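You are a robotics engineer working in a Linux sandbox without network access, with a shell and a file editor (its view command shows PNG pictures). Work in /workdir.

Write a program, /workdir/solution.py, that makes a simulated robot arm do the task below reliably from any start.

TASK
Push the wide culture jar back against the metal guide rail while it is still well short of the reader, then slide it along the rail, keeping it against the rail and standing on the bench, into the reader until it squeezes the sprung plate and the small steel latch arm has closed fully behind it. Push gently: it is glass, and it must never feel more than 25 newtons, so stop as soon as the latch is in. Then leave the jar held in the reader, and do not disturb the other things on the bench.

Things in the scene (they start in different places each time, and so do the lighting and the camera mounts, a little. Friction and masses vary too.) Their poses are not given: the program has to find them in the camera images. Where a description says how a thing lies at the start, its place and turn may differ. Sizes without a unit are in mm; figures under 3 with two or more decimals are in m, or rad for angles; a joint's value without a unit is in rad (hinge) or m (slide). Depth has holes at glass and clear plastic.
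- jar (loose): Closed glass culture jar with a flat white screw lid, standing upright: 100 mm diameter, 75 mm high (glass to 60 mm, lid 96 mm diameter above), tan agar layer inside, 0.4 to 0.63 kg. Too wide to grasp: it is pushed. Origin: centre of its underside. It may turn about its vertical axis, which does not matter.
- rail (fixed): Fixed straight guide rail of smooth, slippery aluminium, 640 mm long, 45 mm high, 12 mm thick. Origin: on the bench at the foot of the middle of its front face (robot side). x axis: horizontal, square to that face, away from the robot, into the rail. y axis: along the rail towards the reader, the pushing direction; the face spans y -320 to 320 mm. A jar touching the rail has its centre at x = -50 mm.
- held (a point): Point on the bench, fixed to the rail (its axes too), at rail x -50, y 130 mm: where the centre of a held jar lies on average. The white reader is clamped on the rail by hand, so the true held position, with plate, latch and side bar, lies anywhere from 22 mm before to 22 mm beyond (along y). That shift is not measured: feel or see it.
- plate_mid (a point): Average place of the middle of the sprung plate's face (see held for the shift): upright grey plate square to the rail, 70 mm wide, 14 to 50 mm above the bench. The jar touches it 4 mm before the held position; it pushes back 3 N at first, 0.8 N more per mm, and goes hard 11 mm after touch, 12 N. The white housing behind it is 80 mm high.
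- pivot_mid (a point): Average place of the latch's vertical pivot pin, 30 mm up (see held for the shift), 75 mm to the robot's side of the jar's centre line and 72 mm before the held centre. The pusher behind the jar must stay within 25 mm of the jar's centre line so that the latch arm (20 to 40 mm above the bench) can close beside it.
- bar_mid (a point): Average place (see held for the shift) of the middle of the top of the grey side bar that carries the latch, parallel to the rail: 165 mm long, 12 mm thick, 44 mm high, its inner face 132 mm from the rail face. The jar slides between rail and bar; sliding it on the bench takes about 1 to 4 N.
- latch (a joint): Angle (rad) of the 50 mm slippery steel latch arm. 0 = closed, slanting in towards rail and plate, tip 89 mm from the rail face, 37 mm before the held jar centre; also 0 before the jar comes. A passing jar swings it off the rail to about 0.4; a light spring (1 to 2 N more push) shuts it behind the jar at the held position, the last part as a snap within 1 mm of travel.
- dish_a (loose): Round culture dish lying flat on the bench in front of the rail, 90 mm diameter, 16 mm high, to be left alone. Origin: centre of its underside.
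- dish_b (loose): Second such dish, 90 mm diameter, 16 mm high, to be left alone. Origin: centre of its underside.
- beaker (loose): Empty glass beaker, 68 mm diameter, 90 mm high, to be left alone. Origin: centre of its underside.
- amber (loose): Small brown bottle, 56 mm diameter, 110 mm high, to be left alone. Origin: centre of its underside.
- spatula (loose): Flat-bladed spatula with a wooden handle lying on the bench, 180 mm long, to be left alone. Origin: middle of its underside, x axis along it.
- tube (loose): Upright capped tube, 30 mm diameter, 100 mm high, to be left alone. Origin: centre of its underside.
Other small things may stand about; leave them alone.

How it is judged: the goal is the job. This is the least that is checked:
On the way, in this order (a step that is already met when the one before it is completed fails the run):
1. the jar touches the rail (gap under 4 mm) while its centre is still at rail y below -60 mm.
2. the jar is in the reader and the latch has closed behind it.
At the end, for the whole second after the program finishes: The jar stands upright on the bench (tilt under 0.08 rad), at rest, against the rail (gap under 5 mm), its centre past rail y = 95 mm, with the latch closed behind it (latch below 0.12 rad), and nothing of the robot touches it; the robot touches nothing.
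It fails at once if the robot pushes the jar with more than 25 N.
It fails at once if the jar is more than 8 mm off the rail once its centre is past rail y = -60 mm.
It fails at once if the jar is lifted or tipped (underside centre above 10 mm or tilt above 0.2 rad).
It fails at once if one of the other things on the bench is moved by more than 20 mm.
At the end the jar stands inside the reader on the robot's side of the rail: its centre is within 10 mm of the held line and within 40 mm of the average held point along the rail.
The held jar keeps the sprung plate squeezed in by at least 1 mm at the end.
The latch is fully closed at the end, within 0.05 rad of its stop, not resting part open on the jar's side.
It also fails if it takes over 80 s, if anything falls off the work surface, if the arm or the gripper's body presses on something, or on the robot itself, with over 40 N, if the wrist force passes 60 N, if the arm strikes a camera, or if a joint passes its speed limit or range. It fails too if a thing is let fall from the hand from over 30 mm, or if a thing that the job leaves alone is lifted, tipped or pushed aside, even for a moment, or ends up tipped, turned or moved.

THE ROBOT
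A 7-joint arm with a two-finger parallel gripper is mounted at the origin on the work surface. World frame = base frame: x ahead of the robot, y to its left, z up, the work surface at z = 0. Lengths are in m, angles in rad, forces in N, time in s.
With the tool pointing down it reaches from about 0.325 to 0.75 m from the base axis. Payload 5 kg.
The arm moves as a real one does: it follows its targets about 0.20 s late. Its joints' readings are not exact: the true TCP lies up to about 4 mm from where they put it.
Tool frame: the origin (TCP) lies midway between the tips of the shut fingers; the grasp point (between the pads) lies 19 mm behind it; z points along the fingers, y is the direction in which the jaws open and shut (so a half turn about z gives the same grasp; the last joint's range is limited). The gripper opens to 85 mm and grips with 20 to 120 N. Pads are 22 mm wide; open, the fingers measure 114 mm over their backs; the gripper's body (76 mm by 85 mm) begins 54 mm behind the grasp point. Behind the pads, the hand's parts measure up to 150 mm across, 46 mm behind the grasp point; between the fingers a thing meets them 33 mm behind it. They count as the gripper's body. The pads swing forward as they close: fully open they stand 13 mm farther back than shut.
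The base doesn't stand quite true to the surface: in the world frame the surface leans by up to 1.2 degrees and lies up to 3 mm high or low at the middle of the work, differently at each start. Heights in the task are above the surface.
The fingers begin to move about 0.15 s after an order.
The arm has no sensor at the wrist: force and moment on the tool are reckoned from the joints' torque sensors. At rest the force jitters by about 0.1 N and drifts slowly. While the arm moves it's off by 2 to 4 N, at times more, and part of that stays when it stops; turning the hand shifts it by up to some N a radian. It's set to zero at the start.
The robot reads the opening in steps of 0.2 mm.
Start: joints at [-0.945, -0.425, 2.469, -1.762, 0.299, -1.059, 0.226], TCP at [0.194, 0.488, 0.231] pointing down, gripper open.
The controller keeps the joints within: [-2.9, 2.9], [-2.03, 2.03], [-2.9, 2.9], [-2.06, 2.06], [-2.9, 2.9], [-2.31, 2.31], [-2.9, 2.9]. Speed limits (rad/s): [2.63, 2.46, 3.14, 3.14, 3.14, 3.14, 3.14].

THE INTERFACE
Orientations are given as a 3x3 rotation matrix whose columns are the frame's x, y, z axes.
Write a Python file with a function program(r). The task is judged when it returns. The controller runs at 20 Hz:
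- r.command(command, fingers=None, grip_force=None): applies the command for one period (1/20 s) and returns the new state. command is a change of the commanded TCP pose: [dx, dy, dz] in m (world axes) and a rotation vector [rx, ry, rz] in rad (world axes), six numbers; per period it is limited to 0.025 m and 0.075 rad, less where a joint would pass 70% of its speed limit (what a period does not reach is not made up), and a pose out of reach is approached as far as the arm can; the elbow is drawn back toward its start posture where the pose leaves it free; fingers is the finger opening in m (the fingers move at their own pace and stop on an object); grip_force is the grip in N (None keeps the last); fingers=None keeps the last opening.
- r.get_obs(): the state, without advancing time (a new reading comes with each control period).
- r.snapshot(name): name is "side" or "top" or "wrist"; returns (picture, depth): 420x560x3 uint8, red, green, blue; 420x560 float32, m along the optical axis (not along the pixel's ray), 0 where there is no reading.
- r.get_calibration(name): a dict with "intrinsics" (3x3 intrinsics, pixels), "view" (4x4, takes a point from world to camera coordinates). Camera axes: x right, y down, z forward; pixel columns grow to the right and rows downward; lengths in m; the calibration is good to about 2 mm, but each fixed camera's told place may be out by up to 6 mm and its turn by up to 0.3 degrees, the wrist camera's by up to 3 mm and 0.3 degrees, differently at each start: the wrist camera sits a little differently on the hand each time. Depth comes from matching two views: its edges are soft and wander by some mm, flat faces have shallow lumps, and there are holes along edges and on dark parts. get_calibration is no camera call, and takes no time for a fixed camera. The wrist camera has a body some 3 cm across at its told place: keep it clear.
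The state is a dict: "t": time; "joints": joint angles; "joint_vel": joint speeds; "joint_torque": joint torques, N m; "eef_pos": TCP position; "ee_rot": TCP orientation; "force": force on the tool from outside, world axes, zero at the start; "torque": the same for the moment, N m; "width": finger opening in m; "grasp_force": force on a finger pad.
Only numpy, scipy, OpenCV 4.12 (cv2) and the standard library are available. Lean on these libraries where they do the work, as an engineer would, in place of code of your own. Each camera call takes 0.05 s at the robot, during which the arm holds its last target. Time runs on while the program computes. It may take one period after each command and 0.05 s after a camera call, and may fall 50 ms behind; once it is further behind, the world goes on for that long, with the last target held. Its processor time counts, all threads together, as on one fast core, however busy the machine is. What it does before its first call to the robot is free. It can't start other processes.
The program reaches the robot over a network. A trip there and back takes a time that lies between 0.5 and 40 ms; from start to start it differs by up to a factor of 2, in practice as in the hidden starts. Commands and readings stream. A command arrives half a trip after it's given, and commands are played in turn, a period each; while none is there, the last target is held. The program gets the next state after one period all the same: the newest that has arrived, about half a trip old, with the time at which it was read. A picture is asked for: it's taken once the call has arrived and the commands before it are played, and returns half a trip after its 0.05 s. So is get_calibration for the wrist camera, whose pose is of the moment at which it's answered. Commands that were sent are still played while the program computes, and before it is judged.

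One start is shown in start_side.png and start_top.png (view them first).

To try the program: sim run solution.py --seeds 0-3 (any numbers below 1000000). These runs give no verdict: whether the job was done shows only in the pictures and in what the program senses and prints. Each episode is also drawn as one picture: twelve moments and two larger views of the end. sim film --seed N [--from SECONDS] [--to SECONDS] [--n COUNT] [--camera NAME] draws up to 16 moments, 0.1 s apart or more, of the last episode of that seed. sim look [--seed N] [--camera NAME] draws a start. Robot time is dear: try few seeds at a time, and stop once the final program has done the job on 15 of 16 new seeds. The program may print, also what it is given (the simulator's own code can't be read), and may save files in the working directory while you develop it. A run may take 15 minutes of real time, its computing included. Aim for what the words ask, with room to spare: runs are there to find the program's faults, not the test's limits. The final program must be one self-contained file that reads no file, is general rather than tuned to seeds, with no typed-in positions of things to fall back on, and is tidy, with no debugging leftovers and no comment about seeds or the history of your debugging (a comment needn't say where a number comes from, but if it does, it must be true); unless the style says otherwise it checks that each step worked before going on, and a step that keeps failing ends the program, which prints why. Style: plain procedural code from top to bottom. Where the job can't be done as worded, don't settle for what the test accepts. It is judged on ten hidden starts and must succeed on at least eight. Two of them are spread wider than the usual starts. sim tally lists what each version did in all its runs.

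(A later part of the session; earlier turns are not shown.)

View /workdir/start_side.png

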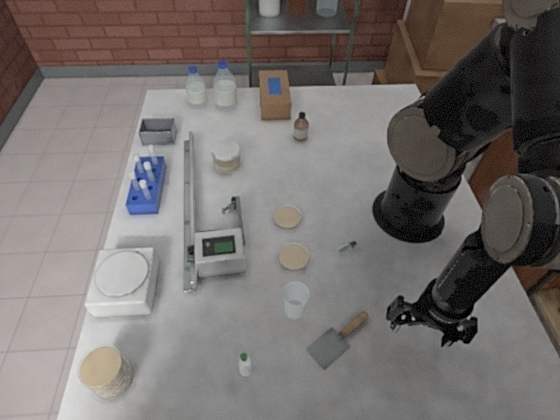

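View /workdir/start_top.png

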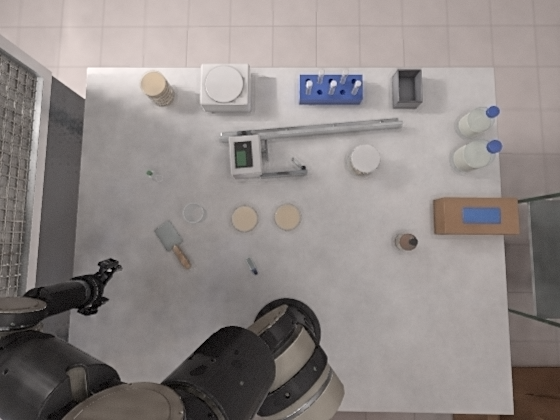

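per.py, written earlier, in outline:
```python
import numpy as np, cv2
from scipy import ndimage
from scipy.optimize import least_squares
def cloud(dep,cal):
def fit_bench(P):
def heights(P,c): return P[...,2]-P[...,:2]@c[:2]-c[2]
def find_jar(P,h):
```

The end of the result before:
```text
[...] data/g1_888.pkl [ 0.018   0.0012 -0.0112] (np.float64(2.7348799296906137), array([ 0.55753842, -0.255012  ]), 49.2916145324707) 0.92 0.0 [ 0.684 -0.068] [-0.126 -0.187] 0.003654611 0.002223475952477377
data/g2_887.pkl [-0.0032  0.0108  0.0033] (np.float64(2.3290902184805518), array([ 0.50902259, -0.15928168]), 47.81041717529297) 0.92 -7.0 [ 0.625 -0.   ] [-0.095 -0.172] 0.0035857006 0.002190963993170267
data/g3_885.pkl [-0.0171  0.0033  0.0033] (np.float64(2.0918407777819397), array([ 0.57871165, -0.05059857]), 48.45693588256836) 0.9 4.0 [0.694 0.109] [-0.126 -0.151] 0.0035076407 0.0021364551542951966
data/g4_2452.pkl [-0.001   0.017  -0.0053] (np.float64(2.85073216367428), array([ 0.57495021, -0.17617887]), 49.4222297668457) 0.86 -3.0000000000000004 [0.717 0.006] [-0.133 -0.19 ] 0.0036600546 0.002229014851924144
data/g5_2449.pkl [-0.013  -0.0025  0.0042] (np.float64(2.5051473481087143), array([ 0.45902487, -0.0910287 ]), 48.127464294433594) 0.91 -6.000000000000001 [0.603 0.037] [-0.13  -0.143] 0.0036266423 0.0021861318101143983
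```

```bash
cd /workdir; mkdir -p ex; (cat per.py; cat <<'E'
import pickle,os
from scipy.spatial.transform import Rotation as Rot
def orient(yaw,tilt):
    return Rot.from_euler('z',yaw).as_matrix()@Rot.from_euler('y',-tilt).as_matrix()@np.diag([1.,-1,-1])
def program(r):
    log=[];shots={}
    s=r.get_obs(); cmd=[s['eef_pos'].copy(),s['ee_rot'].copy()]
    def move(p,R,v=.25,w=.8,f=None):
        d=p-cmd[0]; rv=Rot.from_matrix(R@cmd[1].T).as_rotvec()
        n=int(max(np.linalg.norm(d)/v,np.linalg.norm(rv)/w)*1.57*20)+3
        for k in np.diff((1-np.cos(np.linspace(0,np.pi,n+1)))/2): log.append(r.command(np.r_[d*k,rv*k],fingers=f))
        cmd[:]=p,R
        for _ in range(12): log.append(r.command(np.zeros(6)))
        s=log[-1]; print(round(s['t'],2),((s['eef_pos']-p)*1000).round(1),Rot.from_matrix(R@s['ee_rot'].T).as_rotvec().round(3),s['joints'].round(2),s['force'].round(1))
    def shot(k):
        shots[k]={n:([r.snapshot(n) for _ in range(2)],r.get_calibration(n)) for n in ('wrist','top','side')}; shots[k]['obs']=r.get_obs()
    shot('start')
    P=cloud(shots['start']['top'][0][0][1],r.get_calibration('top')); c=fit_bench(P); h=heights(P,c)
    jar=find_jar(P,h)[1]; _,a,o=find_rail(P,h)
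    R=np.array([[np.cos(a),-np.sin(a)],[np.sin(a),np.cos(a)]]); j=(jar-o)@R
    W=lambda x,y,z: np.r_[o+R@[x,y],z]
    move(W(-.07,.03,.18),orient(a+np.pi/2,np.radians(15)),f=.085); shot('reader')
    move(W(-.07,j[1]-.03,.18),orient(a+np.pi/2,np.radians(15))); shot('jar')
    move(W(-.05,j[1]-.06,.12),orient(a+np.pi/2,np.radians(15)),f=0); shot('low')
    move(W(-.06,.05,.12),orient(a+np.pi/2,np.radians(15)),f=0); shot('lowreader')
    move(W(j[0]-.075,j[1],.12),orient(a,np.radians(10)),f=.05); shot('pre')
    move(W(j[0]-.08,j[1],.04),orient(a,np.radians(10)),v=.1); shot('down')
    pickle.dump((log,shots,(a,o,jar,c)),open('/workdir/ex/e%d.pkl'%os.getpid(),'wb'))
E
) > ex1.py; sim run ex1.py --seeds 5; ls ex pics
```

```text
seed 5: stopped at 20.39 s: the program stopped with an error, or used up its computing time (20.39 s)
  peaks (forces smoothed over 0.04 s; joint_speed as a share of its limit): {'wrist_N': 2.09, 'joint_speed': 0.41}
  printed:
    Traceback (most recent call last):
      File "/workdir/ex1.py", line 70, in program
        pickle.dump((log,shots,(a,o,jar,c)),open('/workdir/ex/e%d.pkl'%os.getpid(),'wb'))
        ~~~~~~~~~~~^^^^^^^^^^^^^^^^^^^^^^^^^^^^^^^^^^^^^^^^^^^^^^^^^^^^^^^^^^^^^^^^^^^^^^
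    OSError: [Errno 27] File too large
    5.52 [-2.8  3.1  0. ] [ 0.004 -0.002  0.001] [-2.65 -0.77  2.72 -1.26  0.59 -1.15 -1.55] [ 0.9 -1.5  0.4]
    8.15 [-2.   2.2  3.4] [0.003 0.004 0.003] [-2.9  -1.09  2.2  -1.    1.05 -1.49 -2.05] [-0.3 -0.5  0.6]
    9.88 [-13.4  19.4   0.2] [0.02  0.011 0.005] [-2.9  -1.3   1.99 -1.01  1.32 -1.51 -2.19] [ 0.4 -1.   1.1]
    12.82 [-14.3  18.4  -2. ] [0.022 0.008 0.006] [-2.42 -1.04  2.26 -1.34  1.08 -1.19 -1.85] [-0.6 -3.6  0.7]
    17.2 [-14.1  19.4  -1.9] [ 0.008 -0.021  0.004] [-2.3  -0.86  2.07 -2.02  1.13 -0.8  -0.81] [ 1.5 -0.6  2.4]
    19.79 [-14.   19.4  -1.7] [ 0.008 -0.021  0.004] [-2.41 -0.95  2.28 -2.04  1.34 -0.64 -0.96] [ 4.7 -2.1  3.4]
seed 5 drawn, picture: /workdir/pics/film_7_5.png
1 run
ex:
e3312.pkl

pics:
film_7_5.png
```

```bash
cd /workdir; ls -l ex; cat > rec.py <<'E'
import pickle,numpy as np
u=pickle._Unpickler(open('ex/e3312.pkl','rb'))
try: u.load()
except Exception as e: print(e)
st=[x for m in u.metastack for x in m]+u.stack
print([ (type(x).__name__, x if isinstance(x,str) else '') for x in st])
log=st[0]; print(len(log))
shots={}
for i,x in enumerate(st[:-1]):
    if isinstance(x,str) and isinstance(st[i+1],dict) and 'wrist' in st[i+1]: shots[x]=st[i+1]
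print(shots.keys())
pickle.dump((log,shots),open('ex/rec.pkl','wb'))
E
python3 rec.py
```

View /workdir/pics/film_7_5.png

```text
total 65536
-rw-r--r-- 1 agent agent 67108864 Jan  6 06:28 e3312.pkl

[('list', ''), ('dict', ''), ('str', 'start'), ('dict', ''), ('str', 'reader'), ('dict', ''), ('str', 'jar'), ('dict', ''), ('str', 'low'), ('dict', ''), ('str', 'lowreader'), ('dict', ''), ('str', 'pre'), ('dict', ''), ('str', 'down'), ('dict', ''), ('str', 'wrist'), ('tuple', ''), ('str', 'top'), ('tuple', ''), ('str', 'side'), ('list', ''), ('ndarray', ''), ('ndarray', ''), ('int', ''), ('tuple', ''), ('Float32DType', ''), ('bool', ''), ('bytes', '')]
326
dict_keys(['start', 'reader', 'jar', 'low', 'lowreader', 'pre'])
```

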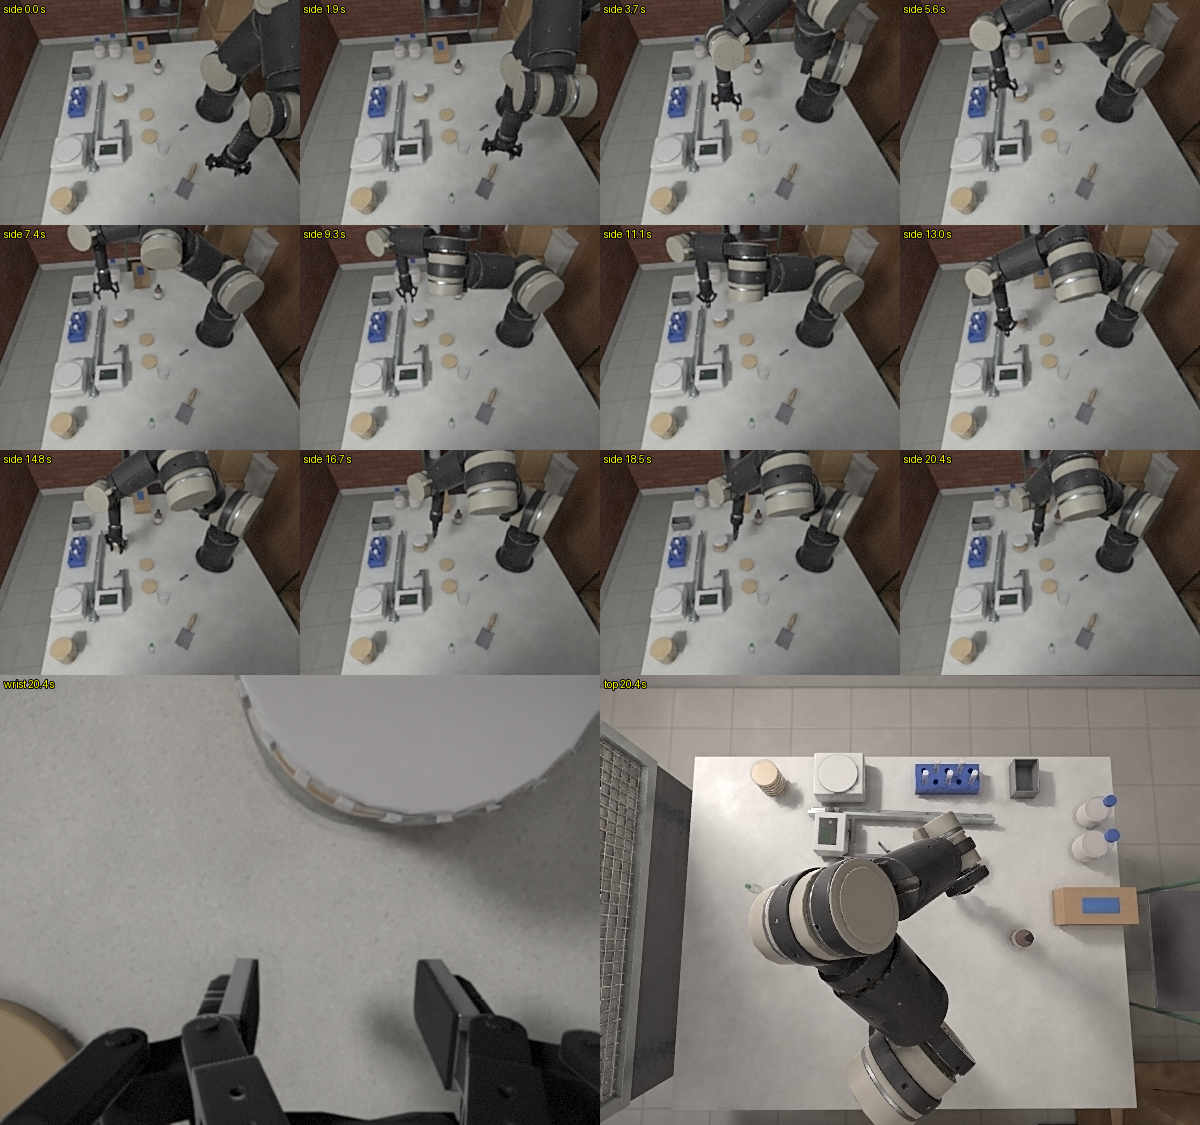

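```bash
cd /workdir; cat > t2.py <<'E'
from per import *
import pickle
log,shots=pickle.load(open('ex/rec.pkl','rb'))
rows=[]
for k in ('reader','jar','low','lowreader','pre'):
    (im,dep),cal=shots[k]['wrist'][0][0],shots[k]['wrist'][1]
    P=cloud(dep,cal); c=fit_bench(P); h=heights(P,c)
    o=shots[k]['obs']; T=np.linalg.inv(cal['view'])
    print(k,c.round(4),find_jar(P,h),dep[dep>0].min(),(o['ee_rot'].T@(T[:3,3]-o['eef_pos'])).round(4))
    H=cv2.applyColorMap(np.clip(np.nan_to_num(h+.02)/.14*255,0,255).astype('u1'),cv2.COLORMAP_TURBO);H[dep==0]=0
    rows.append(np.hstack([im[...,::-1],H]))
cv2.imwrite('a.png',np.vstack(rows[:4]))
from scipy.spatial.transform import Rotation as Rot
Q=np.array([s['joints'] for s in log]);X=np.array([s['eef_pos'] for s in log]);RR=np.array([s['ee_rot'] for s in log])
import itertools
def chain(q,sg):
    R=[np.tile(np.eye(3),(len(q),1,1))]
    for i in range(7): R.append(R[-1]@Rot.from_euler('zy'[i%2],sg[i]*q[:,i]).as_matrix())
    return R
res=[]
for sg in itertools.product((1,-1),repeat=7):
    R=chain(Q,sg); E=Rot.from_matrix(R[-1].transpose(0,2,1)@RR); res.append(((E*E[0].inv()).magnitude().max(),sg,E[0].as_rotvec()))
res.sort(key=lambda x:x[0]); print(res[:3])
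R=chain(Q,res[0][1])
A=np.concatenate([R[0][:,:,2:]]+[R[i] for i in (1,2,3,4,5,6,7)],2).reshape(-1,22)
x=np.linalg.lstsq(A,X.ravel(),rcond=1e-6)[0]; print(x[0],x[1:].reshape(-1,3).round(4),abs(A@x-X.ravel()).max())
for s in log[::6]: print(round(s['t'],2),s['joints'].round(2),s['eef_pos'].round(3),s['force'].round(1))
E
python3 t2.py
```

View /workdir/a.png

```text
reader [ 0.0001  0.017  -0.0031] None 0.07186755 [ 0.0727 -0.0101 -0.1435]
jar [-0.0035  0.0144 -0.0045] (np.float64(5.071310753784552), array([ 0.57857377, -0.17491371]), 51.156246185302734) 0.07218793 [ 0.0728 -0.01   -0.1441]
low [-0.0005  0.0145 -0.0046] (np.float64(6.201408688637933), array([ 0.57871692, -0.17469495]), 51.577396392822266) 0.07246512 [ 0.0725 -0.01   -0.1434]
lowreader [ 0.0035  0.0179 -0.0041] None 0.072215326 [ 0.073  -0.0101 -0.1444]
pre [ 0.0013  0.0149 -0.0026] (np.float64(11.236394172730478), array([ 0.56617318, -0.18011581]), 51.34259796142578) 0.071684934 [ 0.0724 -0.01   -0.1434]
[(np.float64(1.0384333577670343e-15), (1, 1, 1, -1, 1, -1, 1), array([-1.37188686e-17, -2.43819631e-16, -3.14137448e+00])), (np.float64(0.5492387923442751), (1, -1, 1, 1, 1, 1, 1), array([-1.47557177e-03,  2.73429785e-04, -3.14137412e+00])), (np.float64(1.2231722147321593), (1, -1, 1, -1, -1, 1, -1), array([-2.95812504,  0.14781874, -0.51529568]))]
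0.18132500000000104 [[ 0.      0.0552  0.1813]
 [-0.      0.0552  0.2106]
 [ 0.     -0.0478  0.2106]
 [-0.     -0.0478  0.1701]
 [ 0.     -0.0346  0.1701]
 [-0.     -0.0346  0.1865]
 [ 0.      0.      0.1865]] 9.992007221626409e-16
0.62 [-0.95 -0.42  2.47 -1.76  0.3  -1.06  0.23] [0.194 0.488 0.231] [-0.1  0.  -0. ]
0.92 [-0.95 -0.42  2.47 -1.77  0.3  -1.06  0.22] [0.194 0.487 0.231] [-1.  -0.9 -0.8]
1.22 [-0.95 -0.4   2.46 -1.8   0.29 -1.04  0.2 ] [0.204 0.476 0.23 ] [ 0.5 -0.2  0. ]
1.52 [-0.96 -0.35  2.45 -1.87  0.26 -1.    0.17] [0.224 0.455 0.228] [0.6 0.  0.2]
1.82 [-0.98 -0.28  2.42 -1.95  0.22 -0.95  0.11] [0.253 0.424 0.225] [ 0.1  0.  -1.2]
2.12 [-1.02 -0.21  2.39 -2.03  0.18 -0.91  0.02] [0.29  0.385 0.221] [-0.9 -0.5 -0.4]
2.42 [-1.03 -0.27  2.17 -2.06  0.33 -0.88 -0.31] [0.33  0.34  0.216] [-0.9 -0.   1.7]
2.72 [-1.19 -0.33  2.14 -2.06  0.42 -0.85 -0.59] [0.377 0.288 0.209] [-1.4 -0.9 -0.1]
3.02 [-1.46 -0.32  2.28 -2.03  0.43 -0.84 -0.78] [0.425 0.237 0.205] [-0.6 -0.8  1.1]
3.32 [-1.78 -0.37  2.42 -1.93  0.47 -0.85 -0.99] [0.474 0.183 0.2  ] [-1.2 -0.8  0.2]
3.62 [-2.06 -0.46  2.54 -1.8   0.52 -0.9  -1.18] [0.52  0.133 0.195] [-0.8 -1.9  0.2]
3.92 [-2.28 -0.55  2.61 -1.66  0.55 -0.96 -1.33] [0.561 0.088 0.19 ] [ 0.2 -1.8 -1.4]
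4.22 [-2.44 -0.64  2.66 -1.51  0.57 -1.03 -1.44] [0.595 0.05  0.186] [ 0.4 -1.8 -0.2]
4.52 [-2.55 -0.71  2.7  -1.39  0.58 -1.09 -1.5 ] [0.621 0.021 0.182] [ 0.1 -1.   0.5]
4.82 [-2.62 -0.75  2.71 -1.3   0.59 -1.13 -1.54] [0.637 0.004 0.18 ] [ 0.2 -1.3  0.1]
5.12 [-2.64 -0.77  2.72 -1.26  0.59 -1.15 -1.55] [ 0.644 -0.     0.179] [-0.3  0.7  1.3]
5.42 [-2.65 -0.77  2.72 -1.26  0.59 -1.15 -1.55] [0.644 0.    0.18 ] [ 0.7 -0.4  1.1]
6.3 [-2.65 -0.78  2.73 -1.26  0.59 -1.15 -1.55] [ 0.644 -0.001  0.179] [ 1.4 -2.3  0.7]
6.6 [-2.68 -0.78  2.73 -1.25  0.59 -1.16 -1.58] [ 0.643 -0.019  0.18 ] [ 1.5 -0.2 -1.4]
6.9 [-2.77 -0.8   2.73 -1.21  0.59 -1.2  -1.64] [ 0.64  -0.072  0.18 ] [-0.4 -0.9 -0.7]
7.2 [-2.87 -0.85  2.67 -1.14  0.64 -1.27 -1.76] [ 0.635 -0.138  0.181] [-0.4 -0.5  0.5]
7.5 [-2.9  -0.99  2.42 -1.05  0.86 -1.39 -1.94] [ 0.63  -0.191  0.18 ] [2.5 0.3 0.3]
7.8 [-2.9  -1.1   2.22 -1.    1.04 -1.48 -2.04] [ 0.626 -0.212  0.173] [-0.5 -1.1  0.9]
8.1 [-2.9  -1.09  2.2  -1.    1.05 -1.49 -2.05] [ 0.631 -0.208  0.183] [-0.  -0.6  0.1]
8.98 [-2.9  -1.11  2.17 -0.99  1.1  -1.51 -2.07] [ 0.633 -0.204  0.182] [ 0.6 -2.8  0.2]
9.28 [-2.9  -1.27  2.   -0.99  1.28 -1.54 -2.16] [ 0.633 -0.218  0.137] [ 0.  -2.   1.8]
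9.58 [-2.9  -1.3   1.99 -1.01  1.32 -1.51 -2.19] [ 0.637 -0.221  0.121] [-0.9 -1.4  0.8]
9.88 [-2.9  -1.3   1.99 -1.01  1.32 -1.51 -2.19] [ 0.637 -0.222  0.12 ] [ 0.4 -1.   1.1]
10.77 [-2.9  -1.3   1.99 -1.02  1.32 -1.51 -2.19] [ 0.636 -0.222  0.118] [ 1.7 -3.1  1.9]
11.07 [-2.83 -1.29  1.98 -1.07  1.33 -1.5  -2.19] [ 0.637 -0.194  0.118] [ 1.6 -3.5 -0.4]
11.37 [-2.72 -1.28  1.96 -1.17  1.34 -1.47 -2.16] [ 0.64  -0.138  0.118] [ 0.3 -2.9 -0.9]
11.67 [-2.58 -1.23  2.   -1.25  1.32 -1.41 -2.1 ] [ 0.642 -0.07   0.118] [ 0.6 -4.4  1.5]
11.97 [-2.47 -1.17  2.07 -1.3   1.26 -1.33 -2.01] [ 0.644 -0.008  0.119] [ 0.4 -2.7  3.7]
12.27 [-2.41 -1.12  2.14 -1.33  1.2  -1.27 -1.93] [0.644 0.028 0.118] [ 0.1 -3.9  0.9]
12.57 [-2.41 -1.08  2.21 -1.33  1.13 -1.22 -1.88] [0.644 0.035 0.118] [-0.4 -3.6 -0.1]
13.45 [-2.43 -1.02  2.31 -1.34  1.04 -1.16 -1.83] [0.644 0.035 0.118] [ 1.  -3.9 -0.9]
13.75 [-2.44 -1.01  2.33 -1.35  1.02 -1.14 -1.81] [0.643 0.034 0.116] [ 2.1 -3.5 -0.3]
14.05 [-2.44 -0.96  2.36 -1.39  0.98 -1.1  -1.75] [0.638 0.027 0.119] [ 1.9 -2.   0.5]
14.35 [-2.43 -0.92  2.38 -1.47  0.97 -1.04 -1.66] [0.625 0.012 0.118] [ 0.9 -0.5 -0.4]
14.65 [-2.41 -0.87  2.37 -1.58  0.96 -0.97 -1.55] [ 0.608 -0.008  0.118] [ 2.5  0.1 -0. ]
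14.95 [-2.39 -0.83  2.34 -1.69  0.97 -0.9  -1.41] [ 0.587 -0.033  0.118] [0.8 0.5 2.1]
15.25 [-2.36 -0.8   2.3  -1.8   0.99 -0.83 -1.26] [ 0.564 -0.06   0.118] [2.5 1.4 1.6]
15.55 [-2.33 -0.79  2.24 -1.88  1.02 -0.8  -1.12] [ 0.541 -0.087  0.118] [2.8 0.2 0.2]
15.85 [-2.31 -0.8   2.18 -1.95  1.06 -0.78 -1.  ] [ 0.52  -0.111  0.118] [3.1 0.9 0.1]
16.15 [-2.3  -0.83  2.12 -1.99  1.1  -0.79 -0.91] [ 0.504 -0.131  0.118] [ 2.6 -2.7  0.2]
16.45 [-2.3  -0.85  2.08 -2.01  1.12 -0.79 -0.84] [ 0.492 -0.145  0.118] [ 4.7 -1.1  1.4]
16.75 [-2.3  -0.86  2.07 -2.02  1.13 -0.8  -0.81] [ 0.487 -0.151  0.118] [ 2.3 -0.6  1.9]
17.05 [-2.3  -0.86  2.07 -2.02  1.13 -0.8  -0.81] [ 0.487 -0.151  0.118] [ 1.5 -1.4  2.2]
17.94 [-2.3  -0.86  2.07 -2.02  1.13 -0.8  -0.81] [ 0.486 -0.152  0.118] [ 1.7 -0.2  1.3]
18.24 [-2.31 -0.87  2.08 -2.02  1.15 -0.79 -0.82] [ 0.486 -0.151  0.113] [ 1.8 -1.9  2.5]
18.54 [-2.34 -0.89  2.13 -2.03  1.19 -0.75 -0.85] [ 0.485 -0.152  0.093] [ 2.5 -1.8  2.7]
18.84 [-2.37 -0.92  2.2  -2.04  1.26 -0.7  -0.91] [ 0.483 -0.152  0.067] [ 2.2 -1.1  2.2]
19.14 [-2.4  -0.95  2.25 -2.04  1.32 -0.66 -0.95] [ 0.482 -0.152  0.046] [ 1.4 -1.2  2.1]
19.44 [-2.41 -0.95  2.28 -2.04  1.33 -0.64 -0.96] [ 0.481 -0.151  0.039] [ 3.7 -1.7  2.3]
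19.74 [-2.41 -0.95  2.28 -2.04  1.34 -0.64 -0.96] [ 0.482 -0.151  0.038] [ 4.8 -2.1  3.3]
```

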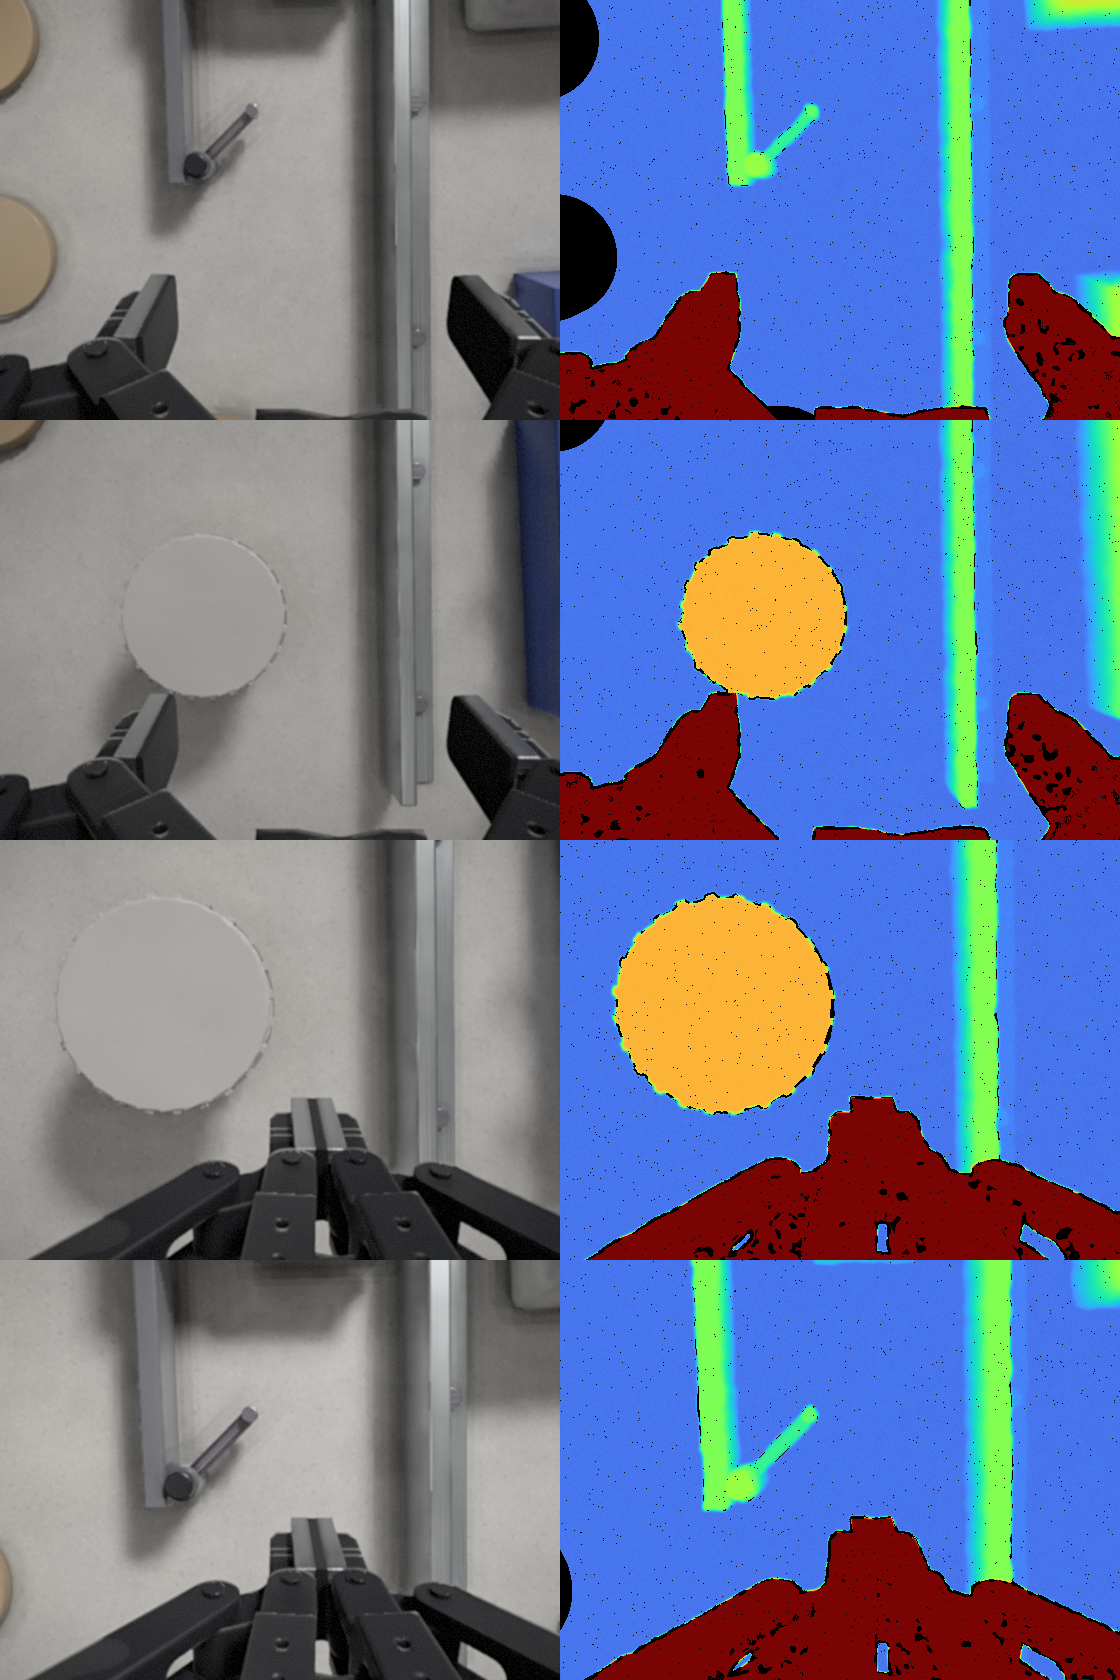

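```bash
cd /workdir; cat > t3.py <<'E'
from per import *
import pickle
log,shots=pickle.load(open('ex/rec.pkl','rb'))
for k in ('low','pre'):
    (im,dep),cal=shots[k]['wrist'][0][0],shots[k]['wrist'][1]
    P=cloud(dep,cal);o=shots[k]['obs']; p=((P-o['eef_pos'])@o['ee_rot']*1000).reshape(-1,3); p=p[(p[:,2]<8)&(p[:,0]<40)]
    print(k,o['width'])
    for z in range(6,-75,-4):
        q=p[(p[:,2]<=z)&(p[:,2]>z-4)]
        if len(q)>5:
            xm=np.percentile(q[:,0],90); f=q[q[:,0]>xm-2]
            print(z,len(q),round(xm,1),np.percentile(q[:,1],[1,99]).round(1),np.percentile(abs(f[:,1]),[2,98]).round(1))
k='lowreader'
(im,dep),cal=shots[k]['wrist'][0][0],shots[k]['wrist'][1]
P=cloud(dep,cal); c=fit_bench(P); h=heights(P,c)
np.set_printoptions(linewidth=250)
print(np.nan_to_num(h[200:250:2,150:210:2]*1000).round().astype(int))
print(np.nan_to_num(h[140:190:2,210:270:2]*1000).round().astype(int))
print(np.c_[P[120,390:465:2,0]*1000,h[120,390:465:2]*1000].round(1).T)
E
python3 t3.py
cat > kin.py <<'E'
import numpy as np
from scipy.spatial.transform import Rotation as Rot
from scipy.optimize import least_squares
SG=(1,1,1,-1,1,-1,1)
L=np.array([[0,.0552,.36265],[0,.0552,.2106],[0,-.0478,.2106],[0,-.0478,.1701],[0,-.0346,.1701],[0,-.0346,.1865],[0,0,.1865]])
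LIM=np.array([2.9,2.03,2.9,2.06,2.9,2.31,2.9]);Q0=np.array([-0.945,-0.425,2.469,-1.762,0.299,-1.059,0.226])
def rot(i,a):
    c,s=np.cos(a),np.sin(a)
    return np.array([[c,-s,0],[s,c,0],[0,0,1]]) if i%2==0 else np.array([[c,0,s],[0,1,0],[-s,0,c]])
def fk(q):
    R=np.eye(3);p=np.zeros(3);ps=[]
    for i in range(7):
        R=R@rot(i,SG[i]*q[i]);p=p+R@L[i];ps.append(p)
    return p,R@np.diag([-1,-1,1]),ps
def orient(yaw,tilt):
    return Rot.from_euler('z',yaw).as_matrix()@Rot.from_euler('y',-tilt).as_matrix()@np.diag([1.,-1,-1])
def ik(p,R,q):
    def f(q):
        a,b,_=fk(q); return np.r_[a-p,.3*Rot.from_matrix(b@R.T).as_rotvec(),1e-3*(q-Q0)]
    s=least_squares(f,q,bounds=(-LIM,LIM)); return s.x,np.linalg.norm(s.fun[:6])
if __name__=='__main__':
    q0=np.array([-2.41,-0.95,2.28,-2.04,1.34,-0.64,-0.96]);print(fk(q0)[0])
    for x,y in((.33,-.1),(.35,-.1),(.39,-.1),(.35,-.25),(.5,-.28),(.52,-.32)):
        for t in (0,5,10):
            q,e=ik(np.array([x,y,.035]),orient(0,np.radians(t)),q0);print('V',x,y,t,q.round(2),round(e*1e3,1))
    for x,y in((.48,-.15),(.48,-.33),(.6,-.33),(.68,-.33),(.68,-.38),(.48,.15),(.68,.2)):
        for t in (5,12):
            q,e=ik(np.array([x,y,.03]),orient(1.35,np.radians(t)),q0);print('S',x,y,t,q.round(2),round(e*1e3,1))
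E
python3 kin.py
```

```text
low 0.0
6 33 8.5 [-40.2  76.1] [1.1 9.1]
2 66 10.7 [-85.5  51. ] [0.2 9.1]
-2 113 12.2 [-36.5  59.2] [0.3 8.8]
-6 300 12.6 [-14.4  52.8] [0.1 8. ]
-10 429 12.6 [-41.5  52.2] [0.2 8.6]
-14 524 12.6 [-20.6  56.6] [0.2 9. ]
-18 562 12.7 [-19.   48.3] [0.1 9. ]
-22 623 12.7 [-41.6  57.6] [0.2 8.6]
-26 610 12.7 [-22.8  54.2] [0.1 8.7]
-30 488 12.8 [-45.3  50.3] [0.2 8.7]
-34 1148 12.7 [-33.7  48.9] [ 0.1 13. ]
-38 722 13.8 [-47.3  47.1] [ 0.1 14.8]
-42 1557 15.0 [-37.3  43.3] [ 0.9 25.7]
-46 2736 14.3 [-33.1  39.3] [ 1.3 32.9]
-50 3629 14.3 [-34.3  39.7] [ 2.  34.9]
-54 5749 13.8 [-35.6  39.6] [ 2.5 38.7]
-58 2875 14.1 [-40.6  43.4] [ 5.1 42.1]
-62 3354 16.9 [-44.   45.4] [ 2.6 18.6]
-66 4499 18.7 [-45.9  44.6] [ 3.  17.9]
-70 4892 18.7 [-48.8  42.1] [ 3.4 18.2]
-74 3715 18.9 [-50.4  40.4] [ 3.6 18.3]
pre 0.049984
6 44 6.8 [-42.   91.4] [24.8 32.7]
2 70 8.8 [-42.   82.1] [23.9 36.5]
-2 178 10.4 [-42.7  81.2] [23.6 35.9]
-6 309 12.3 [-44.2  51.1] [23.1 34.3]
-10 571 12.6 [-37.9  50.1] [22.9 33.6]
-14 719 12.6 [-41.7  42.4] [22.9 33. ]
-18 800 12.7 [-37.1  48.6] [23. 34.]
-22 836 12.7 [-36.7  44.6] [22.8 34. ]
-26 930 12.6 [-36.4  61. ] [22.9 33.8]
-30 978 12.6 [-36.3  59.7] [23.1 34.3]
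-34 944 12.6 [-41.8  47.6] [23.  34.1]
-38 1547 12.3 [-39.8  49.7] [23.8 36.9]
-42 878 13.8 [-44.1  54.2] [25.4 40.3]
-46 1881 14.8 [-50.7  53.2] [25.1 51.9]
-50 2573 14.1 [-54.2  52.8] [23.7 54. ]
-54 5629 13.8 [-54.2  51.4] [22.7 54.4]
-58 4002 13.8 [-55.6  51.9] [22.3 55.8]
-62 1402 16.0 [-57.4  48.2] [18.1 56.3]
-66 2196 18.6 [-58.3  34.6] [17.6 32.3]
-70 3665 18.8 [-58.6  32.1] [16.6 31.5]
-74 3374 18.9 [-58.1  30.7] [15.  30.3]
[[44 43 44 44 44 44 45 42 40 38 32 27 21 16 11  3  0  1 -1  1  1  2  6  0 30 34 32 33 34 34]
 [43 43 44 44 44 44 43 44 40 37 32 26 22 15  9  3  2  2  5  9 11 12 21 31 33 33 33 32 34 35]
 [43 44 44 43 44 45 43 43 42 36 31 26 21 16 10  9 15 22 26 30 27 29 32 34 34 34 34 34 33 28]
 [43 44 44 44 43 45 43 43 40 37 31 26 22 21 25 31 36 38 39 38 36 35 34 33 34 34 33 34 29 19]
 [43 43 44 44 44 44 44 42 41 37 31 29 31 35 38 40 40 40 40 40 41 38 35 34 36 33 33 31 23  7]
 [45 44 44 43 45 43 44 41 40 37 34 36 40 41 43 43 43 44 43 41 40 40 38 33 34 34 32 28 15  4]
 [45 44 45 44 45 43 44 43 41 37 40 42 46 46 47 48 47 46 45 44 42 40 38 35 33 33 29 20  9  1]
 [43 43 44 43 45 44 44 43 43 41 44 48 48 49 49 48 48 48 47 45 43 41 40 36 33 31 25 17 10  4]
 [44 45 44 44 45 44 43 44 42 42 47 49 48 48 48 47 49 48 48 48 44 41 39 36 34 28 23 17 10  5]
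 [44 43 44 44 44 45 44 43 44 47 48 47 47 47 48 48 48 49 48 47 45 41 40 38 33 27 22 17 11  7]
 [44 44 43 44 44 44 45 44 47 48 48 49 48 49 48 47 49 49 48 47 45  0 40 39 34 28 23 16 11  5]
 [44 44 45 45 44 44 44 44 47 48 49 49 48 48 48 49 48 47 48 48 48 43 40 39 34 29 22 16  9  3]
 [45 44 44 45 45 45 44 46 47 49 47 47 49 49 48 48 48 49 48 49 48 46 41 40 35 29 20 14  7  1]
 [44 44 45 43 44 44 45 46 47 48 48 48 49 49 49 48 47 49 47 47 48 46 42 39 37 29 19  9  2  0]
 [43 44 44 45 45 44 44 44 47 49 48 48 47 47 47 47 49 46 48 48 49 46 42 39 36 26 13  4  1  0]
 [45 45 43 43 44 44 44 46 47 48 47 49 48 47 47 48 49 49 48 48 47 47 42 40 34 20  6  2 -1  1]
 [43 44 45 45 44 44 45 44 47 47 47 48 48 50 48 49 49 48 48 47 47 44 41 39 26  9  0  0  1  0]
 [44 44 43 44 44 44 44 44 45 47 47 48 48 48 47 49 47 47 48 47 44 42 39 30 13  2 -1  0  0  0]
 [44 45 44  0 45 43 44 44 44 44 48 48 47 49 48 49 49 47 45 45 40 39 30 16  2  0  0 -1  1  1]
 [45 44 45 43 44 44 44 44 45 42 41 43 45 47 46 47 47 45 43 38 37  0 11  2  0 -1  3  1 -1 -1]
 [43 45 44 44 44 44 44 45 43 41 37 34 33 32 33 38 40 35 30  0  0  9  2 -1  0  0 -1  0  0  0]
 [44 46 44 46 44 44 44 44 43 41 37 28 18  8  8 14 19 16  9  7  2  1  0  1  1  0 -1  0 -1  0]
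 [44 44 44 44 44 44 44 44 43 42 32 15  6  0  0  2  2  2  1  0  0  0  0  0  1 -1  0  0  0  1]
 [43 43 44 45 44 44 44 44 42 34 16  3  0 -1 -1 -1  0  1  0  0  1 -1  0 -1 -1  0 -1 -1 -1  1]
 [43 41 41 43 43 43 44 43 38 17  2  1  0  0  0 -1  1  0  0  0 -1 -1  0  0  0  0  0  1  0  0]]
[[ 0  0  0  0 -2 -1  1 -2  0 -2 -1 -1 -1  0  0  0  0  0 -1 -1 -1  0 -1 -1  1  0 -1 -1  0 -1]
 [ 1  0  0  0 -1  0  0 -1  0 -1 -1 -1 -1  0  0  0 -1  1  0  1  1  0  1  0 -1  1  1  0  1  0]
 [ 0 -1  0  1  0  0  0  0  0  1  0  0  1  0  1  0  0  0  1  9 13  6  1  0  0  2 -1 -1  0  1]
 [ 0  1  1  0  1  0 -1  0  0  1 -1  0 -1 -1 -1 -1  1  4 16 30 34 27  0  0  1  0  0  0 -1  0]
 [ 0 -1  0  0  0 -1  0  0 -1 -1 -1 -1  0  1 -1  1  2 18 34 39 39 38 27  7  0  0  0  0  0  0]
 [ 0 -1  0  1  1  0  0  0  0  0  0 -1  0  0 -1  1 14 34 40 40 40 39 37 20  2  0  0  0  1 -1]
 [-1  0  0  1 -1 -2  1 -1  0 -1 -1  0  0  0  0  5 29 40 41 40 40 40 39 29  9  1 -1  1  0  1]
 [ 0  0  0  0  0 -1  0 -1  0 -1 -1 -1 -1  0  4 20 35 40 40 40 39 39 40 34 16  1  0  0 -1  1]
 [-1  0  1  0  0  1 -1  0 -1 -1  0  0  0  3 16 32 40 40 40 40 39 41 40 35 15  1  0  0  0  0]
 [ 1  0  0 -2  0  1  0  0  1  0  0  2  3 15 28 33 37 40 41 41 40 39 39 27  8  1 -1  0  0 -1]
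 [ 1 -1  0  0  1 -1  1  0  0  0  1  4 14 28 32 33 35 40 40 40 38 38 32 15  2  0  0 -1 -1  1]
 [ 1  0  1 -1  1  1  0  0 -1  1  3 14 25 33 33 34 35 35 36 36 35 27 15  0  1  0  2  1  0  0]
 [ 0  0 -1  0  0 -1 -1  0  0  5  0 27 31 33 34 33 34 34 35 32 24 10  2  0  0 -1  0 -1  0 -1]
 [ 1  0  1  0  0  0  0  0  4 15 27 33 33 34 34 33 34 34 33 27 11  2  0  0  0  1  1 -1  1 -1]
 [ 0  1 -1  0 -1  0  1  3 14 27 33 34 33 34 35 33 33 33 31 17  3  0  0  0  0  0 -1  1 -1  0]
 [ 0 -1  0  0 -1  1  2 13 28 33 34 34 35 33  0 33 33 29 18  4 -1 -1  0  0 -1 -1  0  0  0 -1]
 [ 1 -1 -1  0  0  4 16 27 32 34 33 34 32 35 34 33 30 17  3  0 -1  0  2  2 -2 -2  0  0 -2  0]
 [ 0  0  0  0  7  0 30 32 34 34 34 35 34 34 32 30 17  0  2 -1  0 -1 -1  0  1  1  0  1 -1  0]
 [ 0  0  1  7  0 31 33 33 34 34 34 33 33 34 29 18  4  0 -1  0  1  2  1  0 -1  1 -1 -1  0  1]
 [ 0  0  5  0 29 34 33 34 34 33 34 32 33 29 18  4  0 -1 -1  0  0  0 -1  0  1  0  0 -2  0  0]
 [-1  3 18 29 32 34 35 34 34 33 33 31 30 19  5  0  1  0  0  0  0  1  0  0  0 -1  0 -2 -1 -1]
 [ 3 15 29 32 34 33 34 33 34 32 32 29 18  6  0 -1  0 -1  0  1  1  0  0 -1 -1 -1 -2 -1  0  0]
 [15 29 33 35 33 36 35 34 33 33 30 19  7  1 -1  1 -1  1 -1  0  0  0  2 -1  0  0  0 -1  0 -1]
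 [28 34 33 33 34 34 35 33 33 30 20  6  0 -1  0  0  1  0  0  1  0  0  1  0  0 -1 -1  1  0  0]
 [34 34 34 34 33 35 33 33 30  0  5  1  1  2  0 -1 -1 -1  0 -1 -1 -2  0 -1  0  0  0  1  1  0]]
[[ 7.096e+02  7.109e+02  7.116e+02  7.131e+02  7.140e+02  7.150e+02  7.164e+02  7.165e+02  7.172e+02  7.168e+02  7.165e+02  7.162e+02  7.161e+02  7.164e+02  7.166e+02  7.165e+02  7.167e+02  7.163e+02  7.168e+02  7.167e+02  7.177e+02  7.183e+02
   7.191e+02  7.203e+02  7.210e+02  7.219e+02  7.231e+02  7.239e+02  7.250e+02  7.270e+02  7.344e+02  7.437e+02  7.456e+02  7.469e+02  7.492e+02  7.497e+02  7.507e+02  7.521e+02]
 [-1.200e+00 -1.300e+00  2.000e-01 -7.000e-01  2.000e-01  7.000e-01  1.000e-01  3.600e+00  5.200e+00  1.040e+01  1.510e+01  1.940e+01  2.310e+01  2.570e+01  2.840e+01  3.170e+01  3.450e+01  3.870e+01  4.010e+01  4.330e+01  4.330e+01  4.420e+01
   4.490e+01  4.420e+01  4.520e+01  4.540e+01  4.470e+01  4.540e+01  4.510e+01  4.240e+01  2.620e+01  5.700e+00  3.800e+00  3.500e+00  8.000e-01  2.500e+00  2.900e+00  2.200e+00]]
[ 0.48625234 -0.1465915   0.03927327]
V 0.33 -0.1 0 [-2.5  -2.03  1.27 -2.06  1.75 -2.09 -1.33] 51.0
V 0.33 -0.1 5 [-2.54 -2.03  1.23 -2.06  1.79 -2.13 -1.34] 69.5
V 0.33 -0.1 10 [-2.59 -2.03  1.19 -2.06  1.83 -2.18 -1.36] 87.9
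V 0.35 -0.1 0 [-2.48 -2.03  1.27 -2.06  1.78 -2.08 -1.3 ] 38.7
V 0.35 -0.1 5 [-2.52 -2.03  1.23 -2.06  1.82 -2.11 -1.31] 57.5
V 0.35 -0.1 10 [-2.56 -2.03  1.2  -2.06  1.86 -2.15 -1.32] 76.3
V 0.39 -0.1 0 [-2.45 -2.03  1.27 -2.06  1.84 -2.05 -1.24] 14.5
V 0.39 -0.1 5 [-2.48 -2.03  1.24 -2.06  1.88 -2.07 -1.24] 33.7
V 0.39 -0.1 10 [-2.51 -2.03  1.21 -2.06  1.91 -2.1  -1.25] 53.0
V 0.35 -0.25 0 [-2.76 -1.91  1.42 -2.06  1.81 -1.86 -1.61] 0.3
V 0.35 -0.25 5 [-2.87 -2.03  1.25 -2.06  1.93 -2.07 -1.61] 13.6
V 0.35 -0.25 10 [-2.9  -2.03  1.24 -2.06  1.98 -2.1  -1.62] 30.1
V 0.5 -0.28 0 [-2.89 -0.87  2.69 -1.69  0.54 -0.71 -0.48] 0.0
V 0.5 -0.28 5 [-2.9  -0.82  2.71 -1.78  0.59 -0.58 -0.55] 0.0
V 0.5 -0.28 10 [-2.9  -0.79  2.7  -1.86  0.74 -0.47 -0.71] 0.0
V 0.52 -0.32 0 [-2.9  -1.03  2.48 -1.52  0.76 -0.86 -0.7 ] 0.0
V 0.52 -0.32 5 [-2.9  -0.98  2.49 -1.61  0.85 -0.75 -0.8 ] 0.0
V 0.52 -0.32 10 [-2.9  -0.96  2.47 -1.69  1.01 -0.68 -0.97] 0.0
S 0.48 -0.15 5 [-2.78 -0.71  2.9  -1.92  0.47 -0.54 -1.58] 0.0
S 0.48 -0.15 12 [-2.89 -0.73  2.9  -1.85  0.66 -0.62 -1.83] 0.0
S 0.48 -0.33 5 [-2.9  -1.27  2.11 -1.54  1.26 -1.14 -2.49] 0.1
S 0.48 -0.33 12 [-2.9  -1.42  1.9  -1.54  1.49 -1.36 -2.62] 24.6
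S 0.6 -0.33 5 [-2.9  -1.44  1.96 -1.19  1.35 -1.29 -2.24] 16.1
S 0.6 -0.33 12 [-2.9  -1.44  1.93 -1.25  1.45 -1.32 -2.32] 40.5
S 0.68 -0.33 5 [-2.9  -1.44  2.01 -1.    1.26 -1.22 -2.04] 39.7
S 0.68 -0.33 12 [-2.9  -1.44  1.97 -1.07  1.39 -1.25 -2.14] 61.4
S 0.68 -0.38 5 [-2.9  -1.44  2.   -1.06  1.26 -1.15 -2.09] 66.2
S 0.68 -0.38 12 [-2.9  -1.44  1.96 -1.12  1.38 -1.18 -2.18] 88.8
S 0.48 0.15 5 [-2.14 -0.68  2.9  -1.99  0.46 -0.45 -0.95] 0.0
S 0.48 0.15 12 [-2.22 -0.67  2.9  -2.    0.74 -0.41 -1.28] 0.0
S 0.68 0.2 5 [-2.37 -1.04  2.89 -1.15  0.35 -0.92 -0.91] 0.0
S 0.68 0.2 12 [-2.42 -1.01  2.9  -1.22  0.48 -0.83 -1.06] 0.0
```

```bash
cd /workdir; cat > t4.py <<'E'
from kin import *
import sys
from multiprocessing import Pool
q0=np.array([-2.6,-0.95,2.28,-1.8,1.,-0.84,-0.96])
print(ik(np.array([.65,-.241,.12]),orient(np.pi/2-.05,np.radians(15)),q0))
def row(a):
    y,lean,ld=a;out=''
    for x in np.arange(.34,.77,.03):
        u=np.array([np.sin(lean)*np.cos(ld),np.sin(lean)*np.sin(ld),np.cos(lean)])
        R=Rot.from_rotvec(lean*np.array([-np.sin(ld),np.cos(ld),0])).as_matrix()@orient(.7,0)
        p=np.array([x-.373*u[0],y-.373*u[1],.03])
        q,e=ik(p,R,q0); out+=('  --- ' if e>1e-3 else '%5.2f%s'%(q[1],'*' if q[3]<-2.055 else '1' if q[0]<-2.895 else ' '))
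    return '%5.2f'%y+out
with Pool(4) as P:
  for lean,ld in((0,0),(25,-70),(25,120)):
    print(lean,ld);print('     '+''.join('%5.2f '%x for x in np.arange(.34,.77,.03)))
    print('\n'.join(P.map(row,[(y,np.radians(lean),np.radians(ld)) for y in np.arange(.12,-.43,-.04)])))
E
OMP_NUM_THREADS=1 python3 t4.py; for s in 6 7 8 9 10 11 12 13 14 15 16 17; do sim look --seed $s --camera top; done; ls pics; sim tally
```

```text
(array([-2.9       , -1.29701986,  1.99321311, -1.00337279,  1.30317505,
       -1.48463195, -2.20185633]), np.float64(0.020475977430847128))
0 0
      0.34  0.37  0.40  0.43  0.46  0.49  0.52  0.55  0.58  0.61  0.64  0.67  0.70  0.73  0.76 
 0.12  ---   ---   --- -1.06*-0.69 -0.74 -0.78 -0.83 -0.88 -0.94 -0.99 -1.05 -1.12 -1.19 -1.29 
 0.08  ---   ---   --- -1.61*-0.74*-0.72 -0.77 -0.82 -0.87 -0.92 -0.98 -1.04 -1.10 -1.18 -1.27 
 0.04  ---   ---   --- -1.89*-0.78*-0.71 -0.75 -0.80 -0.86 -0.91 -0.97 -1.03 -1.10 -1.17 -1.26 
-0.00  ---   ---   --- -1.95*-0.80*-0.70 -0.75 -0.80 -0.85 -0.91 -0.96 -1.03 -1.09 -1.17 -1.25 
-0.04  ---   ---   --- -1.89*-0.78*-0.70 -0.75 -0.80 -0.85 -0.91 -0.96 -1.03 -1.09 -1.17 -1.26 
-0.08  ---   ---   --- -1.61*-0.74*-0.70 -0.75 -0.80 -0.86 -0.91 -0.97 -1.03 -1.10 -1.17 -1.26 
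-0.12  ---   ---   --- -1.05*-0.68*-0.71 -0.76 -0.81 -0.87 -0.92 -0.98 -1.04 -1.11 -1.19 -1.28 
-0.16  ---   --- -1.92*-0.81*-0.68 -0.73 -0.78 -0.83 -0.88 -0.94 -1.00 -1.06 -1.13 -1.21 -1.311
-0.20  ---   --- -1.03*-0.69*-0.70 -0.75 -0.80 -0.85 -0.90 -0.96 -1.02 -1.08 -1.15 -1.271  --- 
-0.24  --- -1.34*-0.74*-0.68 -0.73 -0.77 -0.82 -0.87 -0.93 -0.991-1.061-1.151-1.271  ---   --- 
-0.28-1.38*-0.76*-0.741-0.771-0.811-0.861-0.911-0.961-1.021-1.101-1.191-1.331  ---   ---   --- 
-0.32-0.881-0.871-0.891-0.911-0.951-0.991-1.041-1.111-1.181-1.311  ---   ---   ---   ---   --- 
-0.36  --- -1.221-1.181-1.181-1.201-1.261-1.381  ---   ---   ---   ---   ---   ---   ---   --- 
-0.40  ---   ---   ---   ---   ---   ---   ---   ---   ---   ---   ---   ---   ---   ---   --- 
25 -70
      0.34  0.37  0.40  0.43  0.46  0.49  0.52  0.55  0.58  0.61  0.64  0.67  0.70  0.73  0.76 
 0.12  ---   ---   --- -0.72 -0.75 -0.78 -0.82 -0.86 -0.91 -0.95 -1.01 -1.06 -1.13 -1.21 -1.30 
 0.08  ---   ---   --- -0.71 -0.74 -0.77 -0.81 -0.85 -0.90 -0.94 -1.00 -1.05 -1.12 -1.19 -1.28 
 0.04  ---   ---   --- -0.71 -0.74 -0.77 -0.81 -0.85 -0.89 -0.94 -0.99 -1.05 -1.11 -1.18 -1.27 
-0.00  ---   ---   --- -0.71 -0.74 -0.77 -0.80 -0.84 -0.89 -0.94 -0.99 -1.04 -1.11 -1.18 -1.27 
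-0.04  ---   ---   --- -0.71 -0.74 -0.77 -0.81 -0.85 -0.89 -0.94 -0.99 -1.05 -1.11 -1.18 -1.27 
-0.08  ---   ---   --- -0.71 -0.74 -0.78 -0.81 -0.85 -0.90 -0.94 -1.00 -1.05 -1.12 -1.19 -1.28 
-0.12  ---   ---   --- -0.72 -0.75 -0.79 -0.82 -0.86 -0.91 -0.95 -1.01 -1.07 -1.13 -1.21 -1.30 
-0.16  ---   ---   --- -0.74 -0.77 -0.80 -0.84 -0.88 -0.92 -0.97 -1.02 -1.08 -1.15 -1.241-1.391
-0.20  ---   --- -0.73 -0.75 -0.78 -0.82 -0.86 -0.90 -0.94 -1.001-1.061-1.131-1.221-1.351  --- 
-0.24  ---   --- -0.771-0.801-0.831-0.871-0.911-0.961-1.011-1.071-1.141-1.231-1.361  ---   --- 
-0.28-1.74*-0.861-0.871-0.891-0.921-0.961-1.001-1.051-1.111-1.181-1.281-1.471  ---   ---   --- 
-0.32-1.041-1.021-1.021-1.041-1.061-1.101-1.151-1.201-1.291-1.441  ---   ---   ---   ---   --- 
-0.36  --- -1.381-1.321-1.311-1.331-1.391  ---   ---   ---   ---   ---   ---   ---   ---   --- 
-0.40  ---   ---   ---   ---   ---   ---   ---   ---   ---   ---   ---   ---   ---   ---   --- 
25 120
      0.34  0.37  0.40  0.43  0.46  0.49  0.52  0.55  0.58  0.61  0.64  0.67  0.70  0.73  0.76 
 0.12  ---   ---   --- -1.41*-1.10*-0.99*-1.01 -1.03 -1.06 -1.10 -1.14 -1.19 -1.24 -1.30 -1.38 
 0.08  ---   ---   --- -1.87*-1.12*-1.02*-1.00 -1.02 -1.05 -1.09 -1.13 -1.17 -1.22 -1.29 -1.36 
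 0.04  ---   ---   ---   --- -1.13*-1.03*-0.99 -1.01 -1.04 -1.08 -1.12 -1.16 -1.21 -1.28 -1.35 
-0.00  ---   ---   ---   --- -1.11*-1.02*-0.99 -1.01 -1.04 -1.07 -1.11 -1.16 -1.21 -1.27 -1.35 
-0.04  ---   ---   ---   --- -1.08*-1.01*-0.98 -1.00 -1.03 -1.06 -1.11 -1.15 -1.21 -1.27 -1.35 
-0.08  ---   ---   --- -1.82*-1.03*-0.99*-0.98 -1.00 -1.03 -1.06 -1.10 -1.15 -1.21 -1.27 -1.35 
-0.12  ---   ---   --- -1.07*-1.00*-0.97*-0.98 -1.00 -1.03 -1.06 -1.11 -1.16 -1.22 -1.28 -1.37 
-0.16  ---   ---   --- -0.99*-0.97*-0.96 -0.97 -1.00 -1.03 -1.07 -1.12 -1.17 -1.23 -1.30 -1.39 
-0.20  ---   --- -0.97*-0.95*-0.95*-0.96 -0.98 -1.00 -1.04 -1.08 -1.13 -1.18 -1.25 -1.32   --- 
-0.24  --- -0.93*-0.93*-0.94*-0.94 -0.96 -0.98 -1.01 -1.05 -1.09 -1.14 -1.20 -1.301  ---   --- 
-0.28-0.88*-0.89*-0.91*-0.93*-0.94 -0.96 -0.99 -1.031-1.081-1.151-1.231-1.341  ---   ---   --- 
-0.32-1.101-1.051-1.021-1.021-1.031-1.071-1.111-1.171-1.241-1.341  ---   ---   ---   ---   --- 
-0.36  ---   --- -1.441-1.371-1.361-1.401  ---   ---   ---   ---   ---   ---   ---   ---   --- 
-0.40  ---   ---   ---   ---   ---   ---   ---   ---   ---   ---   ---   ---   ---   ---   --- 
picture: /workdir/pics/look_1.png
picture: /workdir/pics/look_2.png
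picture: /workdir/pics/look_3.png
picture: /workdir/pics/look_4.png
picture: /workdir/pics/look_5.png
picture: /workdir/pics/look_6.png
picture: /workdir/pics/look_7.png
picture: /workdir/pics/look_8.png
picture: /workdir/pics/look_9.png
picture: /workdir/pics/look_10.png
picture: /workdir/pics/look_11.png
picture: /workdir/pics/look_12.png
film_7_5.png
look_1.png
look_10.png
look_11.png
look_12.png
look_2.png
look_3.png
look_4.png
look_5.png
look_6.png
look_7.png
look_8.png
look_9.png
version 1, grab.py: 6 runs, on seeds 0-5; peak wrist force 0 N, highest fall 0 mm, largest shift of a thing to be left alone 0 mm
version 2, ex1.py: 1 runs, on seeds 5; peak wrist force 2 N, highest fall 0 mm, largest shift of a thing to be left alone 0 mm
The program as it stands hasn't run.
```

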